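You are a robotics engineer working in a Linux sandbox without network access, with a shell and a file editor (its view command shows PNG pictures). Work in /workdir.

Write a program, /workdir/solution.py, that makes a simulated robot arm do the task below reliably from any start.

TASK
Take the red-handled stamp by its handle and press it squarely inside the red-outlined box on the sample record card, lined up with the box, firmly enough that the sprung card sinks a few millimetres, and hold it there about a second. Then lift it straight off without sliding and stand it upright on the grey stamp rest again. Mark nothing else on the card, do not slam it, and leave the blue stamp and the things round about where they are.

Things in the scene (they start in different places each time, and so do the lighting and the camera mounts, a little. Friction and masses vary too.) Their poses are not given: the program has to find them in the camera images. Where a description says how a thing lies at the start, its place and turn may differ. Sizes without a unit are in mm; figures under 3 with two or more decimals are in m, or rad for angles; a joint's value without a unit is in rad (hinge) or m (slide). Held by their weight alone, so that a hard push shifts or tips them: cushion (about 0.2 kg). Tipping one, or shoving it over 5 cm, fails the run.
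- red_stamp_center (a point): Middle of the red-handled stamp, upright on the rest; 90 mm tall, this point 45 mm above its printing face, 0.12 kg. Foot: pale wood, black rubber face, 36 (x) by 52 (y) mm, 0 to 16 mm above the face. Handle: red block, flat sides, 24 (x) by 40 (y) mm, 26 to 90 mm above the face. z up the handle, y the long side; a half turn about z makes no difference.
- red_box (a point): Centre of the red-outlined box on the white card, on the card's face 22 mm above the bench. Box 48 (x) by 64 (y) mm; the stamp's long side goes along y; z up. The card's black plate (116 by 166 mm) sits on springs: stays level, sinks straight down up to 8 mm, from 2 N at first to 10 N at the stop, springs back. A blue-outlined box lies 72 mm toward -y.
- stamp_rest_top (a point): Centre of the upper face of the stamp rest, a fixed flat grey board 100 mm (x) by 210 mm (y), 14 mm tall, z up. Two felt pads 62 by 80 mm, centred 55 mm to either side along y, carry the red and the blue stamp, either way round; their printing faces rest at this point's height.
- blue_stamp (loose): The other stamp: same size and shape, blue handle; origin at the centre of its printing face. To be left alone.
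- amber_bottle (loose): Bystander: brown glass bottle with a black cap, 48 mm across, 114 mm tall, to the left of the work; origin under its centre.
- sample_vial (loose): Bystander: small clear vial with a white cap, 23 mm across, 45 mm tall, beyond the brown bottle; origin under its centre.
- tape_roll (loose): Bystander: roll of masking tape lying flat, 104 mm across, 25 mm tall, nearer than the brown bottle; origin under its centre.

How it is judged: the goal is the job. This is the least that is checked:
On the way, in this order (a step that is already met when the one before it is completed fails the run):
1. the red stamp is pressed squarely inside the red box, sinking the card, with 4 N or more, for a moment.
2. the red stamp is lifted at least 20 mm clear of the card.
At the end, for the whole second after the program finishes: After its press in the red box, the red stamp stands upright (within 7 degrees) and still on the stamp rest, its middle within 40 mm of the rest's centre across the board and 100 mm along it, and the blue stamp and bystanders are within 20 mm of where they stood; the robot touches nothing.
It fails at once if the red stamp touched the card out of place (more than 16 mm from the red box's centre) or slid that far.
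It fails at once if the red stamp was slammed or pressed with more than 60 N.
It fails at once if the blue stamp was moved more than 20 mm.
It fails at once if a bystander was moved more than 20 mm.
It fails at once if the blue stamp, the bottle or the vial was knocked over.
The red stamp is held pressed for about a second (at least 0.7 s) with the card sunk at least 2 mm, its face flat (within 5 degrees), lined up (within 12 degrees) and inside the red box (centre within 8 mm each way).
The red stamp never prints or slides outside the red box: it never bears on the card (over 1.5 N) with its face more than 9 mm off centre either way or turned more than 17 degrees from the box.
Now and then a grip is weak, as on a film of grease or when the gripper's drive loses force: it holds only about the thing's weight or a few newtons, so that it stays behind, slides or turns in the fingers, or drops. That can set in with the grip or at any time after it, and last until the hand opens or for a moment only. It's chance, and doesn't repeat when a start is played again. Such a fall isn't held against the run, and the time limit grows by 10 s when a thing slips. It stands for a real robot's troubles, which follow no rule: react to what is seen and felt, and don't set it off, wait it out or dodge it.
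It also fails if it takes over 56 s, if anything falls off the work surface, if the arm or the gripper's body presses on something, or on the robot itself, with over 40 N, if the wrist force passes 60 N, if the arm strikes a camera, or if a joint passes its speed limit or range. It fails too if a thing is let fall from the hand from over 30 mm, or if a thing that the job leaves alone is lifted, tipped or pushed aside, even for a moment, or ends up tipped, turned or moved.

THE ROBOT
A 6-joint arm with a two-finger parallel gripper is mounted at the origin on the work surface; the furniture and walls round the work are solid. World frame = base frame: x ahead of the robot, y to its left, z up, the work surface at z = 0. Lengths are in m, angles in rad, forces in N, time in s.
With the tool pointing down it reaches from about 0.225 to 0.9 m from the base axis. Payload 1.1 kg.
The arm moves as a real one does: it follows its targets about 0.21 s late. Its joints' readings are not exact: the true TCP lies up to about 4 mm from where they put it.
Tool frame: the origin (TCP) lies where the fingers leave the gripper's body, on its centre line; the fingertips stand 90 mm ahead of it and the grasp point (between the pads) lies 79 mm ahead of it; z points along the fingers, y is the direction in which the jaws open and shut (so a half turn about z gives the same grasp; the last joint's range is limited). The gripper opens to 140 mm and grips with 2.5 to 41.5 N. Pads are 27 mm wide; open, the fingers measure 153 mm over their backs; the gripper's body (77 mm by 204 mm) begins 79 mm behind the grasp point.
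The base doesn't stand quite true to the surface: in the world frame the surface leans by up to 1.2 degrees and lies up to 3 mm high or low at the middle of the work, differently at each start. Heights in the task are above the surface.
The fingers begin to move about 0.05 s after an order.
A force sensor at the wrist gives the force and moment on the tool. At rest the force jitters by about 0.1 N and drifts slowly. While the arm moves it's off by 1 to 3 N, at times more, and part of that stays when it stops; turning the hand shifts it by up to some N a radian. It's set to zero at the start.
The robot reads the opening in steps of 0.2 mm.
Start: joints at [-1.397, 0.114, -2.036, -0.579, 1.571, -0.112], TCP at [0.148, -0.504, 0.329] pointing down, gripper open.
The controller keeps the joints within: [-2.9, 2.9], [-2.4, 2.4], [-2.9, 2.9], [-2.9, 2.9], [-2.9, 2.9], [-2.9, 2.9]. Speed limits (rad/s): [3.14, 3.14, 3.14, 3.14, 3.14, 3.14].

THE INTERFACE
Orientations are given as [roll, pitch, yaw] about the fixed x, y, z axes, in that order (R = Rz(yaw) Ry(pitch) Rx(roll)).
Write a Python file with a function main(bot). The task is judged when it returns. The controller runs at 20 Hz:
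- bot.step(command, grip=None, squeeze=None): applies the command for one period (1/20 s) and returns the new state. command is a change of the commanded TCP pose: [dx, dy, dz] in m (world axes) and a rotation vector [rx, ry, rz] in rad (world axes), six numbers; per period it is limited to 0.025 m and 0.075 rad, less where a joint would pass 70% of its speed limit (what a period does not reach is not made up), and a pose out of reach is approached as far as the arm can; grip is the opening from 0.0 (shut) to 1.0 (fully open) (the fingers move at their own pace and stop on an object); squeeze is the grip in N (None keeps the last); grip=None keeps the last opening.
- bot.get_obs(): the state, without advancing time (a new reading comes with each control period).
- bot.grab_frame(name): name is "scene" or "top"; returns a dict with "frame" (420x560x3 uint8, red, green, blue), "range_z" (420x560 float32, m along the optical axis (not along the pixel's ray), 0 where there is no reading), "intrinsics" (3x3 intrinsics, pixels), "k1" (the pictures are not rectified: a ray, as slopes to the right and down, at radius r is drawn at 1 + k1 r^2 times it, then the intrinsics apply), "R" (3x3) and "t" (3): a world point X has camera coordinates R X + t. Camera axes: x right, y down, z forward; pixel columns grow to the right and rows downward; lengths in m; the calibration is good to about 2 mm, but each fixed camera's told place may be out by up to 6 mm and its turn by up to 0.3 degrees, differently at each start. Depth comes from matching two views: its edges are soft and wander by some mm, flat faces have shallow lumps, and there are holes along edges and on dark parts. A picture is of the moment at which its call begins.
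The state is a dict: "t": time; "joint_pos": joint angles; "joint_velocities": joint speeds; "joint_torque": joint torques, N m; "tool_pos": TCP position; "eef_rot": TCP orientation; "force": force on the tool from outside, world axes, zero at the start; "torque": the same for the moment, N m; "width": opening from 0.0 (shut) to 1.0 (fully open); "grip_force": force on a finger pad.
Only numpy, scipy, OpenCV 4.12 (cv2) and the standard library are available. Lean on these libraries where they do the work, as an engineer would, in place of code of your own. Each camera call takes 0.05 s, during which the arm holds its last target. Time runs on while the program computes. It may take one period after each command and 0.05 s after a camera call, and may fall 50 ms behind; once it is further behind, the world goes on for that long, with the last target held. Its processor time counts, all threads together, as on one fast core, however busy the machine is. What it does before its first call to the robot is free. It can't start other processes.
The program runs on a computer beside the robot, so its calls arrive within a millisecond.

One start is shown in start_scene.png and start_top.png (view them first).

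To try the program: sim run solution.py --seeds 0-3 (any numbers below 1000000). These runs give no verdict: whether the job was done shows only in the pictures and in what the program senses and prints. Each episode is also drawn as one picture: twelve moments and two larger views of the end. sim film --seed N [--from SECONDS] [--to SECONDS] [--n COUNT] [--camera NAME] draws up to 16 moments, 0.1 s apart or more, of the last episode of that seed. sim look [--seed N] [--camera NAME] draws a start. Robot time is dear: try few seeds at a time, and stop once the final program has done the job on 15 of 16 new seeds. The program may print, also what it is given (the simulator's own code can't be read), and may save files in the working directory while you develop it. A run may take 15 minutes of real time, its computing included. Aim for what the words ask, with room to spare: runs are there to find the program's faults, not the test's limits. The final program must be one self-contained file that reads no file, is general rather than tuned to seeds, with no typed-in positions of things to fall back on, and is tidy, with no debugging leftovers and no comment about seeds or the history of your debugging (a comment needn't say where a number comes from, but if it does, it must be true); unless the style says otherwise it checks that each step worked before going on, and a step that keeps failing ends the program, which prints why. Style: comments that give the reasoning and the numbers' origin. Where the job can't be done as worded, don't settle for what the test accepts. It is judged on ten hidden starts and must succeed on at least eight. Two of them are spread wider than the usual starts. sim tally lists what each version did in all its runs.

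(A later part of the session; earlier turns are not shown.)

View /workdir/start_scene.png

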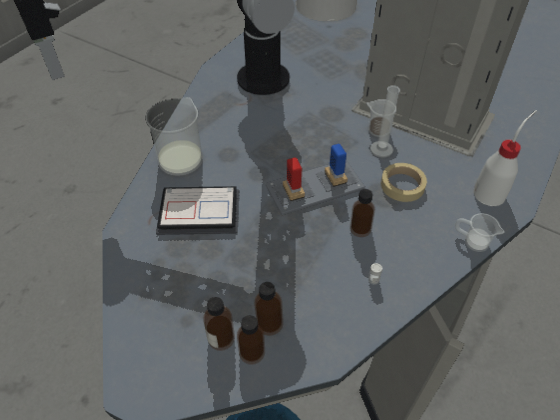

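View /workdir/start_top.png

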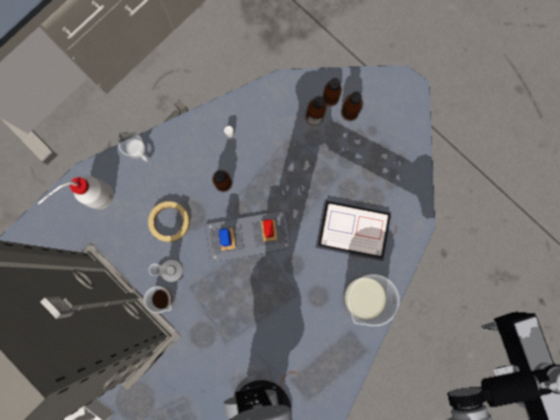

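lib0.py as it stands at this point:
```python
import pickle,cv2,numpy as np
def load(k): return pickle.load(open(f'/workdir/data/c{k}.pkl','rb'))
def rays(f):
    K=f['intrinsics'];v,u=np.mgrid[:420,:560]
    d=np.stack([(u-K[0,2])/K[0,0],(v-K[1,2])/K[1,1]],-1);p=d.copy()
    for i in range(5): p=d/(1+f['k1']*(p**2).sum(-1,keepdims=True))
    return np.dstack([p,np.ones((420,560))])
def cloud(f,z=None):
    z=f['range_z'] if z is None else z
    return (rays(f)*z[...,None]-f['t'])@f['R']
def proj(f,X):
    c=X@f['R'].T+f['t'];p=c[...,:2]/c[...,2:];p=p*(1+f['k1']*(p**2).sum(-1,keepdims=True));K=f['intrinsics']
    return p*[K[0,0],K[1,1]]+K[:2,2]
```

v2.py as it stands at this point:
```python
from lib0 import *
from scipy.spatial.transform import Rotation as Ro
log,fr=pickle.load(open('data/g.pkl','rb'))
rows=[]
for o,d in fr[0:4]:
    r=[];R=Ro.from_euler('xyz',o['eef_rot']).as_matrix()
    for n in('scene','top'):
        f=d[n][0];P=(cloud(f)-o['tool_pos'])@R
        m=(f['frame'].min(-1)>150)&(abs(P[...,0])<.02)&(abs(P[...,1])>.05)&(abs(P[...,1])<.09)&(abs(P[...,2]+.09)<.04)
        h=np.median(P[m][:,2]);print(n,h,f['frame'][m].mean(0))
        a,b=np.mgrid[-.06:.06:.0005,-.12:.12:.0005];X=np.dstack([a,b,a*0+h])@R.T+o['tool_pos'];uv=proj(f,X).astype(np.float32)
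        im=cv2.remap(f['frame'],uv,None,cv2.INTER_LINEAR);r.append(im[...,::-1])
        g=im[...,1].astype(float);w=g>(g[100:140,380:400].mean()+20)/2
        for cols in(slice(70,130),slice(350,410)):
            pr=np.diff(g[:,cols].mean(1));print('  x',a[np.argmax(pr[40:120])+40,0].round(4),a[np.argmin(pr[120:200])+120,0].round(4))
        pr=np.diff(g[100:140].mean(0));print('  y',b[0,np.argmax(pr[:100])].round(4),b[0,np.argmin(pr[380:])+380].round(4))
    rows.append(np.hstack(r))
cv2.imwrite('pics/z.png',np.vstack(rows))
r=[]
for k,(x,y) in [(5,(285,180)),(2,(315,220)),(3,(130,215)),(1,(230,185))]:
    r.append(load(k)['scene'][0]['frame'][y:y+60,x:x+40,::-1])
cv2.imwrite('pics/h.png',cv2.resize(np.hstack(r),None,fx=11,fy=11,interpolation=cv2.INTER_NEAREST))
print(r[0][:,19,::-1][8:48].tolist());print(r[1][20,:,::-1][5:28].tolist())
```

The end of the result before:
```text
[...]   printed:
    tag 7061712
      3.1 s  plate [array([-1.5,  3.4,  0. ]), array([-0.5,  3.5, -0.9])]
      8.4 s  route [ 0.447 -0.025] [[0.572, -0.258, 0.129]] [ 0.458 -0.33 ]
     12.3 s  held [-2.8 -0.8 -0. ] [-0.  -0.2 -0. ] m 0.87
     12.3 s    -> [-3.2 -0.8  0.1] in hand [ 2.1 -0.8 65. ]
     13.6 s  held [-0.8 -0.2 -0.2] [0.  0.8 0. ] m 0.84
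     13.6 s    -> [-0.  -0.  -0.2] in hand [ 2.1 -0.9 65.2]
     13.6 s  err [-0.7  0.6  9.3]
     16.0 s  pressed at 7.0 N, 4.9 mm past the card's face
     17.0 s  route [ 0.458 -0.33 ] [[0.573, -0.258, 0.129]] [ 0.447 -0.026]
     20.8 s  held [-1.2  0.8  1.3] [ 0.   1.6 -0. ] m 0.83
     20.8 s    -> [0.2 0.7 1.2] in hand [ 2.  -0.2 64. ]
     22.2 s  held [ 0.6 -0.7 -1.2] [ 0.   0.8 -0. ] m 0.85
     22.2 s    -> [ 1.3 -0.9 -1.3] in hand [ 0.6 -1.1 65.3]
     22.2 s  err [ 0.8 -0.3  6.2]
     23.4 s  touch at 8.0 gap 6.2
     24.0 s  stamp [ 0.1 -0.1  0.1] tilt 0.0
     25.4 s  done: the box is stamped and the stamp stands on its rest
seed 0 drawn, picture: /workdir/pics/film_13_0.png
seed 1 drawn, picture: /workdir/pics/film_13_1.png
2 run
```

```bash
cd /workdir; cat > show.py <<'E'
import sys,pickle,cv2,numpy as np
from lib0 import proj
log,fr=pickle.load(open(f'data/r{sys.argv[1]}.pkl','rb'));ims=[];last=-1
for i,n,f in fr:
    if n!='scene' or i==last or i<70: continue
    last=i;o=log[i-1][2];u,v=np.clip(proj(f,o['tool_pos']-[0,0,.11]).astype(int),55,[505,365])
    im=cv2.resize(f['frame'][v-55:v+55,u-50:u+50,::-1],None,fx=4,fy=4,interpolation=cv2.INTER_NEAREST);cv2.putText(im,'%.1f'%o['t'],(5,25),0,.8,(0,255,0),2);ims.append(im)
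while len(ims)%4: ims.append(ims[0]*0)
cv2.imwrite('pics/z.png',np.vstack([np.hstack(ims[i:i+4]) for i in range(0,len(ims),4)]))
if len(sys.argv)>2:
    for c,g,o in log[::int(sys.argv[4])]:
        if float(sys.argv[2])<=o['t']<=float(sys.argv[3]): print('%.2f'%o['t'],(o['tool_pos']*1e3).round(1),o['force'].round(1),o['torque'].round(2),'w %.1f g %.1f'%(o['width']*140,o['grip_force']),'dz %.2f'%(c[2]*1e3))
E
python3 show.py 7061712 13.5 24 2;python3 show.py 7124591 6.5 11 2
```

View /workdir/pics/z.png

View /workdir/pics/film_13_1.png

```text
13.50 [ 459.9 -334.6  173.8] [ 0.2  0.7 -1.2] [ 0.02 -0.01  0.02] w 40.1 g 29.9 dz 0.00
13.70 [ 459.8 -334.5  173.6] [ 0.3  0.6 -1.4] [ 0.   -0.    0.01] w 40.1 g 29.9 dz 0.00
13.80 [ 459.8 -334.5  173.5] [ 0.4  0.6 -1.3] [ 0.02 -0.02  0.01] w 40.1 g 29.9 dz 0.00
13.90 [ 459.8 -334.5  173.4] [ 0.4  0.7 -1.2] [ 0.03 -0.02  0.01] w 40.1 g 29.9 dz -0.70
14.00 [ 459.8 -334.6  172.9] [ 0.3  0.6 -1.2] [ 0.02 -0.    0.01] w 40.1 g 29.9 dz -0.70
14.10 [ 459.8 -334.5  171.7] [ 0.3  0.8 -1.1] [ 0.01 -0.02  0.02] w 40.1 g 29.9 dz -0.70
14.20 [ 459.7 -334.5  170.4] [ 0.5  0.6 -0.8] [ 0.02 -0.03  0.02] w 40.1 g 29.9 dz -0.70
14.30 [ 459.7 -334.5  169. ] [ 0.3  0.7 -1.2] [-0.01 -0.02  0.01] w 40.1 g 29.9 dz -0.70
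14.40 [ 459.7 -334.5  167.6] [ 0.2  0.7 -1.1] [ 0.01 -0.03  0.  ] w 40.1 g 29.9 dz -0.70
14.50 [ 459.6 -334.5  166.2] [-0.1  1.1 -1.8] [ 0.01 -0.01  0.02] w 40.1 g 29.9 dz -0.70
14.60 [ 459.6 -334.5  164.9] [ 0.4  0.9 -1.5] [ 0.02 -0.01  0.01] w 40.1 g 29.9 dz -0.70
14.70 [ 459.8 -334.6  163.8] [-0.   1.5  1.5] [0.27 0.19 0.  ] w 40.1 g 29.9 dz -0.55
14.80 [ 459.8 -334.7  162.7] [-0.4  1.5  2.6] [0.35 0.24 0.01] w 40.1 g 29.9 dz -0.47
14.90 [ 459.9 -334.7  161.6] [-0.6  1.5  3.7] [0.38 0.29 0.03] w 40.1 g 29.8 dz -0.16
15.00 [ 459.9 -334.7  160.7] [-0.7  1.5  4.8] [0.45 0.34 0.03] w 40.1 g 29.8 dz -0.21
15.10 [ 459.9 -334.7  160.1] [-0.9  1.4  5.2] [0.45 0.34 0.03] w 40.1 g 29.8 dz -0.05
15.20 [ 459.9 -334.7  159.7] [-1.   1.5  5.3] [0.45 0.35 0.02] w 40.1 g 29.8 dz -0.04
15.30 [ 459.9 -334.7  159.6] [-1.1  1.8  5.5] [0.48 0.37 0.02] w 40.1 g 29.8 dz 0.00
15.40 [ 459.9 -334.7  159.5] [-0.9  1.8  5.7] [0.49 0.4  0.02] w 40.1 g 29.8 dz 0.05
15.50 [ 459.9 -334.7  159.5] [-1.   1.7  5.7] [0.49 0.37 0.02] w 40.1 g 29.8 dz 0.02
15.60 [ 459.9 -334.7  159.5] [-1.   1.7  5.7] [0.48 0.39 0.01] w 40.1 g 29.8 dz 0.02
15.70 [ 459.9 -334.7  159.5] [-1.   1.7  5.7] [0.49 0.4  0.04] w 40.1 g 29.8 dz 0.02
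15.80 [ 459.9 -334.7  159.5] [-1.   1.8  5.7] [0.47 0.38 0.01] w 40.1 g 29.8 dz 0.01
15.90 [ 459.9 -334.7  159.5] [-1.   1.8  5.8] [0.48 0.38 0.03] w 40.1 g 29.8 dz 0.05
16.00 [ 459.9 -334.7  159.5] [-1.   1.7  5.7] [0.48 0.37 0.03] w 40.1 g 29.8 dz 0.01
16.10 [ 459.9 -334.7  159.5] [-1.   1.8  5.8] [0.49 0.38 0.02] w 40.1 g 29.8 dz 1.10
16.20 [ 459.9 -334.7  159.6] [-1.1  1.7  5.4] [0.42 0.35 0.03] w 40.1 g 29.8 dz 1.77
16.30 [ 459.7 -334.6  160.9] [0.7 0.3 3.9] [-0.07 -0.1   0.03] w 40.1 g 29.9 dz 1.10
16.40 [ 459.6 -334.6  163.4] [1.2 0.  1.8] [-0.09 -0.21  0.01] w 40.1 g 29.9 dz 0.59
16.50 [ 459.  -334.1  164.8] [-0.2  0.6 -2. ] [0.03 0.02 0.02] w 40.1 g 29.9 dz 2.78
16.60 [ 458.5 -333.6  166.7] [ 0.1  0.7 -2.1] [ 0.   -0.01  0.  ] w 40.1 g 29.9 dz 4.33
16.70 [ 458.8 -333.9  172.2] [ 0.4  0.8 -1.9] [ 0.01 -0.01  0.01] w 40.1 g 29.9 dz 4.89
16.80 [ 459.4 -334.4  180.6] [ 0.4  0.7 -1.6] [ 0.   -0.02 -0.  ] w 40.1 g 29.9 dz 4.33
16.90 [ 459.8 -334.8  190.1] [ 0.8  0.3 -1.5] [ 0.01 -0.01  0.01] w 40.1 g 29.9 dz 2.78
17.00 [ 460.1 -335.1  198.4] [ 0.3  0.6 -0.6] [-0.01 -0.03  0.  ] w 40.1 g 29.9 dz 0.59
17.10 [ 460.2 -335.2  204. ] [ 0.2  0.8 -1.2] [-0.03 -0.02  0.01] w 40.1 g 29.9 dz -0.01
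17.20 [ 460.4 -335.   206.2] [ 0.1  0.8 -1.6] [-0.01  0.    0.02] w 40.1 g 29.9 dz -0.02
17.30 [ 461.4 -334.1  206.7] [ 0.2  0.4 -1.7] [-0.02  0.   -0.  ] w 40.1 g 29.9 dz -0.03
17.40 [ 463.7 -332.6  207.5] [ 0.1  0.  -1.9] [0.01 0.01 0.  ] w 40.1 g 29.9 dz -0.04
17.50 [ 467.3 -330.5  207.9] [ 0.3  0.7 -1.6] [ 0.02 -0.01 -0.01] w 40.1 g 29.9 dz -0.05
17.60 [ 472.1 -327.4  207.7] [-0.4  0.6 -1.2] [ 0.01 -0.01  0.  ] w 40.1 g 29.9 dz -0.06
17.70 [ 478.2 -323.7  207.4] [ 0.6  1.6 -2. ] [-0.01 -0.02  0.01] w 40.1 g 29.9 dz -0.07
17.80 [ 485.5 -319.2  207.2] [ 0.2  0.6 -1.6] [ 0.01 -0.01  0.  ] w 40.1 g 29.9 dz -0.08
17.90 [ 493.9 -314.   207. ] [ 0.8  1.3 -1.1] [-0.01  0.    0.03] w 40.1 g 29.9 dz -0.09
18.00 [ 503.5 -308.2  206.8] [-0.1  0.6 -1.2] [ 0.01 -0.    0.01] w 40.1 g 29.9 dz -0.10
18.10 [ 514.  -301.7  206.6] [ 0.9  0.7 -1.3] [ 0.   -0.    0.01] w 40.1 g 29.9 dz -0.10
18.20 [ 525.5 -294.7  206.4] [ 0.9  0.8 -0.8] [ 0.03 -0.   -0.  ] w 40.1 g 29.9 dz -0.11
18.30 [ 537.8 -287.1  206.2] [ 0.6  1.5 -1.5] [ 0.   -0.01  0.01] w 40.1 g 29.9 dz -0.12
18.40 [ 550.9 -279.1  206. ] [ 1.3 -0.1 -1.4] [ 0.02 -0.    0.01] w 40.1 g 29.9 dz -0.09
18.50 [ 563.7 -270.4  205.8] [ 0.5  0.6 -0.4] [-0.01 -0.11  0.02] w 40.1 g 29.9 dz 0.10
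18.60 [ 568.6 -259.1  205.2] [ 0.5  0.4 -1.4] [-0.02 -0.09  0.01] w 40.1 g 29.9 dz 0.10
18.70 [ 565.3 -245.1  204.9] [ 0.8 -0.5 -1. ] [-0.01 -0.05 -0.  ] w 40.1 g 29.9 dz 0.10
18.80 [ 558.5 -230.1  205.5] [ 0.4  0.9 -0.8] [ 0.02 -0.01  0.01] w 40.1 g 29.9 dz 0.10
18.90 [ 550.7 -214.8  206.1] [ 0.2 -0.2 -0.3] [-0.01 -0.    0.02] w 40.1 g 29.9 dz 0.10
19.00 [ 542.3 -199.2  206.4] [-0.4  1.2 -2.2] [ 0.02 -0.03  0.  ] w 40.1 g 29.9 dz 0.10
19.10 [ 533.8 -183.7  206.6] [ 0.1  0.9 -1.9] [ 0.02 -0.02  0.01] w 40.1 g 29.9 dz 0.10
19.20 [ 525.3 -168.3  206.9] [-0.6  0.  -1.4] [ 0.02 -0.02  0.02] w 40.1 g 29.9 dz 0.09
19.30 [ 517.  -153.2  207.1] [ 0.4  0.2 -2.3] [ 0.02 -0.01  0.02] w 40.1 g 29.9 dz 0.09
19.40 [ 508.8 -138.6  207.3] [ 1.  -0.5 -1.6] [ 0.02 -0.03  0.01] w 40.1 g 29.9 dz 0.09
19.50 [ 501.  -124.5  207.5] [ 0.4  1.3 -1. ] [ 0.03 -0.01  0.01] w 40.1 g 29.9 dz 0.08
19.60 [ 493.6 -111.1  207.7] [-0.3  0.2 -0.6] [ 0.03 -0.03  0.  ] w 40.1 g 29.9 dz 0.08
19.70 [486.6 -98.5 207.8] [-0.9 -0.3 -0.6] [0.04 0.   0.01] w 40.1 g 29.9 dz 0.07
19.80 [480.1 -86.7 208. ] [ 1.6 -0.4 -1.3] [0.02 0.   0.01] w 40.1 g 29.9 dz 0.06
19.90 [474.1 -76.  208.1] [-0.1  1.1 -1.4] [ 0.03 -0.02  0.01] w 40.1 g 29.9 dz 0.05
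20.00 [468.6 -66.3 208.2] [-0.3  0.6 -1.2] [ 0.02 -0.01  0.02] w 40.1 g 29.9 dz 0.05
20.10 [463.9 -57.7 208.3] [-0.4  1.5 -2. ] [0.02 0.01 0.02] w 40.1 g 29.9 dz 0.04
20.20 [459.7 -50.4 208.4] [ 0.   1.9 -0.7] [ 0.02 -0.    0.02] w 40.1 g 29.9 dz 0.03
20.30 [456.3 -44.3 208.5] [-0.1  0.8 -1.8] [ 0.03 -0.01  0.01] w 40.1 g 29.9 dz 0.02
20.40 [453.6 -39.5 208.5] [-0.2  0.8 -1.7] [ 0.04 -0.01 -0.  ] w 40.1 g 29.9 dz 0.01
20.50 [451.7 -36.1 208.6] [ 0.3  1.  -1.6] [0.03 0.   0.03] w 40.1 g 29.9 dz 0.00
20.60 [450.5 -34.  208.6] [-0.1  0.6 -1.5] [ 0.02 -0.    0.  ] w 40.1 g 29.9 dz 0.00
20.70 [450.  -33.1 208.6] [ 0.4  0.7 -1. ] [ 0.02 -0.02  0.03] w 40.1 g 29.9 dz 0.00
20.90 [449.7 -32.6 208.6] [ 0.1  0.3 -1.3] [-0.01 -0.02  0.01] w 40.1 g 29.9 dz -0.25
21.00 [449.7 -32.5 208.6] [ 0.1  0.7 -1.2] [ 0.01 -0.02  0.03] w 40.1 g 29.9 dz -1.23
21.10 [449.8 -32.5 208.4] [ 0.2  0.6 -1. ] [ 0.01 -0.02  0.02] w 40.1 g 29.9 dz -2.11
21.20 [449.8 -32.4 206.2] [-0.   1.  -1.7] [ 0.02 -0.02 -0.  ] w 40.1 g 29.9 dz -2.79
21.30 [449.6 -32.3 202. ] [ 0.5  0.8 -1.1] [-0.   -0.    0.02] w 40.1 g 29.9 dz -3.23
21.40 [449.5 -32.2 196.6] [-0.5  0.2 -0.9] [ 0.01 -0.01 -0.01] w 40.1 g 29.9 dz -3.38
21.50 [449.3 -32.1 190.4] [-0.3  0.7 -1.8] [ 0.01 -0.    0.01] w 40.1 g 29.9 dz -3.23
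21.60 [449.2 -31.9 183.8] [-0.8  0.2 -1.4] [ 0.01 -0.04  0.02] w 40.1 g 29.9 dz -2.79
21.70 [449.  -31.8 177.6] [ 0.3  0.7 -0.8] [ 0.02 -0.02  0.01] w 40.1 g 29.9 dz -2.11
21.80 [448.9 -31.7 172.1] [ 0.6  1.2 -1. ] [-0. -0.  0.] w 40.1 g 29.9 dz -1.23
21.90 [448.8 -31.6 167.8] [-0.6  0.3 -1.2] [ 0.02 -0.02  0.01] w 40.1 g 29.9 dz -0.25
22.00 [448.7 -31.6 165.2] [-0.   0.7 -1.8] [ 0.02 -0.02  0.03] w 40.1 g 29.9 dz 0.00
22.10 [448.8 -31.5 164.1] [ 0.3  1.  -1.4] [ 0.02 -0.02  0.01] w 40.1 g 29.9 dz 0.00
22.20 [448.9 -31.5 163.9] [ 0.2  0.8 -1.2] [ 0.02 -0.02  0.  ] w 40.1 g 29.9 dz 0.00
22.40 [448.8 -31.5 163.6] [ 0.1  0.9 -1.3] [ 0.01 -0.01  0.03] w 40.1 g 29.9 dz 0.00
22.50 [448.8 -31.5 163.5] [ 0.1  0.8 -1.2] [-0.    0.    0.02] w 40.1 g 29.9 dz 0.00
22.60 [448.8 -31.5 163.4] [ 0.2  0.9 -1.2] [ 0.01 -0.02  0.01] w 40.1 g 29.9 dz -0.50
22.70 [448.8 -31.5 163.3] [ 0.1  0.6 -1.1] [ 0.02 -0.02  0.01] w 40.1 g 29.9 dz -0.50
22.80 [448.8 -31.5 162.7] [ 0.1  1.  -1.1] [ 0.03 -0.02 -0.  ] w 40.1 g 29.9 dz -0.50
22.90 [448.7 -31.5 161.7] [ 0.5  0.9 -1.1] [ 0.02 -0.01  0.01] w 40.1 g 29.9 dz -0.50
23.00 [448.7 -31.5 160.8] [ 0.3  1.  -1. ] [ 0.01 -0.02  0.01] w 40.1 g 29.9 dz -0.50
23.10 [448.7 -31.5 159.8] [-0.1  1.2 -1.6] [ 0.03 -0.02  0.03] w 40.1 g 29.9 dz -0.50
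23.20 [448.7 -31.5 158.8] [ 0.5  1.  -1.2] [ 0.02 -0.01  0.03] w 40.1 g 29.9 dz -0.50
23.30 [448.7 -31.5 157.8] [ 0.3  1.  -1. ] [ 0.03 -0.01  0.02] w 40.1 g 29.9 dz -0.50
23.40 [448.9 -31.5 157.2] [-3.2  1.6  7.8] [0.42 1.   0.03] w 40.1 g 29.8 dz 1.50
23.50 [449.  -31.5 157.1] [-4.   1.7  9.5] [0.39 1.19 0.04] w 40.1 g 29.8 dz 0.00
23.60 [449.  -31.5 157.1] [-3.8  1.6  9.5] [0.37 1.17 0.05] w 40.1 g 29.8 dz 0.00
23.70 [449.  -31.5 157.1] [0.3 1.3 0.1] [ 0.05 -0.01  0.01] w 43.2 g 0.0 dz 0.00
23.80 [449.  -31.5 157. ] [0.2 0.8 0. ] [ 0.02 -0.02  0.02] w 53.4 g 0.0 dz 0.00
23.90 [448.9 -31.5 156.9] [0.2 0.8 0.2] [-0.   -0.02  0.01] w 64.3 g 0.0 dz 0.00
24.00 [448.8 -31.5 156.8] [0.3 1.1 0.1] [ 0.01 -0.04  0.03] w 67.6 g 0.0 dz 0.00
6.50 [ 490.2 -138.3  156.9] [-0.   0.1 -0. ] [ 0.01 -0.    0.01] w 62.9 g 0.0 dz 0.00
6.60 [ 490.2 -138.3  156.8] [0.1 0.  0. ] [-0.01 -0.01  0.  ] w 56.3 g 0.0 dz 0.00
6.70 [ 490.1 -138.3  156.7] [0.2 0.1 0.1] [-0.01 -0.01  0.01] w 49.3 g 0.0 dz 0.00
6.80 [ 490.1 -138.3  156.6] [0.1 0.1 0.1] [-0.01 -0.01 -0.01] w 42.5 g 0.0 dz 0.00
6.90 [ 490.2 -138.3  156.6] [0.3 0.  0.3] [-0.02 -0.07  0.01] w 40.1 g 30.0 dz 0.00
7.00 [ 490.2 -138.3  156.6] [0.4 0.2 0.2] [-0.02 -0.05 -0.01] w 40.1 g 30.0 dz 0.00
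7.10 [ 490.2 -138.3  156.6] [0.4 0.2 0.2] [-0.02 -0.05 -0.02] w 40.1 g 30.0 dz 0.00
7.20 [ 490.2 -138.3  156.6] [0.4 0.2 0.1] [-0.01 -0.05 -0.01] w 40.1 g 30.0 dz 1.45
7.30 [ 490.  -138.2  156.6] [ 0.3 -0.  -1.3] [-0.03 -0.07  0.  ] w 40.1 g 30.0 dz 3.16
7.40 [ 489.1 -137.8  158.3] [-0.   0.3 -1.1] [-0.01 -0.    0.01] w 40.1 g 30.0 dz 4.40
7.50 [ 488.9 -137.8  164. ] [-0.2  0.3 -1.5] [0.02 0.   0.01] w 40.1 g 30.0 dz 4.96
7.60 [ 489.6 -138.1  172.8] [ 0.1  0.4 -2.1] [-0.   -0.01 -0.01] w 40.1 g 30.0 dz 4.77
7.70 [ 490.2 -138.3  182.5] [-0.1  0.6 -2. ] [-0.03 -0.01 -0.01] w 40.1 g 30.0 dz 3.85
7.80 [ 490.5 -138.4  191.7] [ 0.3  0.7 -1.1] [-0.01  0.   -0.01] w 40.1 g 30.0 dz 2.35
7.90 [ 490.6 -138.5  199.3] [ 0.1  0.8 -0.5] [-0.   -0.02  0.  ] w 40.1 g 30.0 dz 0.49
8.00 [ 490.6 -138.5  204.1] [-0.4 -0.1 -1.1] [-0.01  0.02  0.01] w 40.1 g 30.0 dz -0.01
8.10 [ 490.5 -138.9  206. ] [ 0.2  0.4 -1. ] [ 0.02  0.01 -0.01] w 40.1 g 30.0 dz -0.02
8.20 [ 490.4 -140.7  206.5] [-0.5  0.6 -1.4] [ 0.03  0.   -0.01] w 40.1 g 30.0 dz -0.04
8.30 [ 490.5 -144.3  207.3] [ 0.5 -0.  -1.2] [ 0.    0.   -0.01] w 40.1 g 30.0 dz -0.05
8.40 [ 490.9 -149.9  207.6] [ 0.  -0.  -0.5] [ 0.01 -0.01 -0.  ] w 40.1 g 30.0 dz -0.06
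8.50 [ 491.2 -157.4  207.5] [-0.1  0.4 -1.3] [ 0.03 -0.01  0.  ] w 40.1 g 30.0 dz -0.08
8.60 [ 491.6 -166.6  207.4] [ 0.3 -0.4 -2. ] [ 0.01 -0.    0.  ] w 40.1 g 30.0 dz -0.09
8.70 [ 492.2 -177.7  207.2] [-0.2 -0.9 -0.9] [ 0.    0.   -0.01] w 40.1 g 30.0 dz -0.10
8.80 [ 492.8 -190.3  207.1] [ 0.5  0.6 -1.9] [ 0.01 -0.02  0.  ] w 40.1 g 30.0 dz -0.10
8.90 [ 493.4 -204.3  206.9] [-0.  -0.7 -1.7] [-0.    0.01  0.02] w 40.1 g 30.0 dz -0.11
9.00 [ 494.2 -219.6  206.7] [-0.4 -0.9 -0.2] [ 0.    0.01 -0.02] w 40.1 g 30.0 dz -0.11
9.10 [ 494.9 -235.8  206.4] [-1.2 -0.4 -1.3] [-0.    0.03  0.01] w 40.1 g 30.0 dz -0.12
9.20 [ 495.7 -252.8  206.2] [-0.  -1.1 -2. ] [ 0.01  0.01 -0.01] w 40.1 g 30.0 dz -0.12
9.30 [ 496.5 -270.2  206. ] [-0.8 -0.5 -2.2] [-0.    0.02  0.01] w 40.1 g 30.0 dz -0.12
9.40 [ 497.3 -287.8  205.7] [-2.  -0.1  0.3] [-0.01  0.02  0.  ] w 40.1 g 30.0 dz -0.11
9.50 [ 498.  -305.4  205.5] [-1.4  0.1 -0.8] [-0.    0.02 -0.02] w 40.1 g 30.0 dz -0.07
9.60 [ 500.8 -321.1  205.2] [ 0.6 -1.5  0.6] [-0.07  0.09  0.  ] w 40.1 g 30.0 dz -0.07
9.70 [ 509.5 -332.1  205.1] [-0.6  0.1 -1.6] [-0.05  0.06  0.01] w 40.1 g 30.0 dz -0.06
9.80 [ 521.1 -340.6  204.9] [-1.  -0.1 -0.9] [-0.02  0.04 -0.  ] w 40.1 g 30.0 dz -0.06
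9.90 [ 533.5 -347.   204.7] [-1.9  0.5 -2. ] [0.   0.03 0.02] w 40.1 g 30.0 dz -0.05
10.00 [ 545.6 -352.1  204.5] [-0.7  1.3 -2. ] [-0.02 -0.    0.01] w 40.1 g 30.0 dz -0.04
10.10 [ 556.6 -356.4  204.3] [ 0.2 -0.1 -1.5] [-0.02  0.01  0.  ] w 40.1 g 30.0 dz -0.03
10.20 [ 566.  -360.1  204.2] [-1.1  0.7 -1.9] [-0.01  0.02  0.  ] w 40.1 g 30.0 dz -0.02
10.30 [ 573.8 -363.   204.1] [-0.6 -0.8 -0.9] [-0.03  0.02  0.01] w 40.1 g 30.0 dz -0.02
10.40 [ 580.1 -364.9  204. ] [-1.2  0.2 -1.1] [-0.  0. -0.] w 40.1 g 30.0 dz -0.01
10.50 [ 584.4 -365.9  204. ] [-0.5 -0.5 -0.8] [-0.03  0.   -0.  ] w 40.1 g 30.0 dz 0.00
10.60 [ 586.7 -366.3  204. ] [-0.5 -0.4 -1.2] [-0.01 -0.    0.03] w 40.1 g 30.0 dz 0.00
10.70 [ 587.7 -366.4  204. ] [-0.4 -0.4 -1. ] [-0.    0.03  0.03] w 40.1 g 30.0 dz 0.00
10.80 [ 588.1 -366.5  204.1] [-1.1 -0.4 -1.2] [0.   0.02 0.01] w 40.1 g 30.0 dz 0.00
11.00 [ 588.4 -366.5  204.1] [-0.8 -0.2 -1.4] [0.01 0.03 0.01] w 40.1 g 30.0 dz -0.06
```

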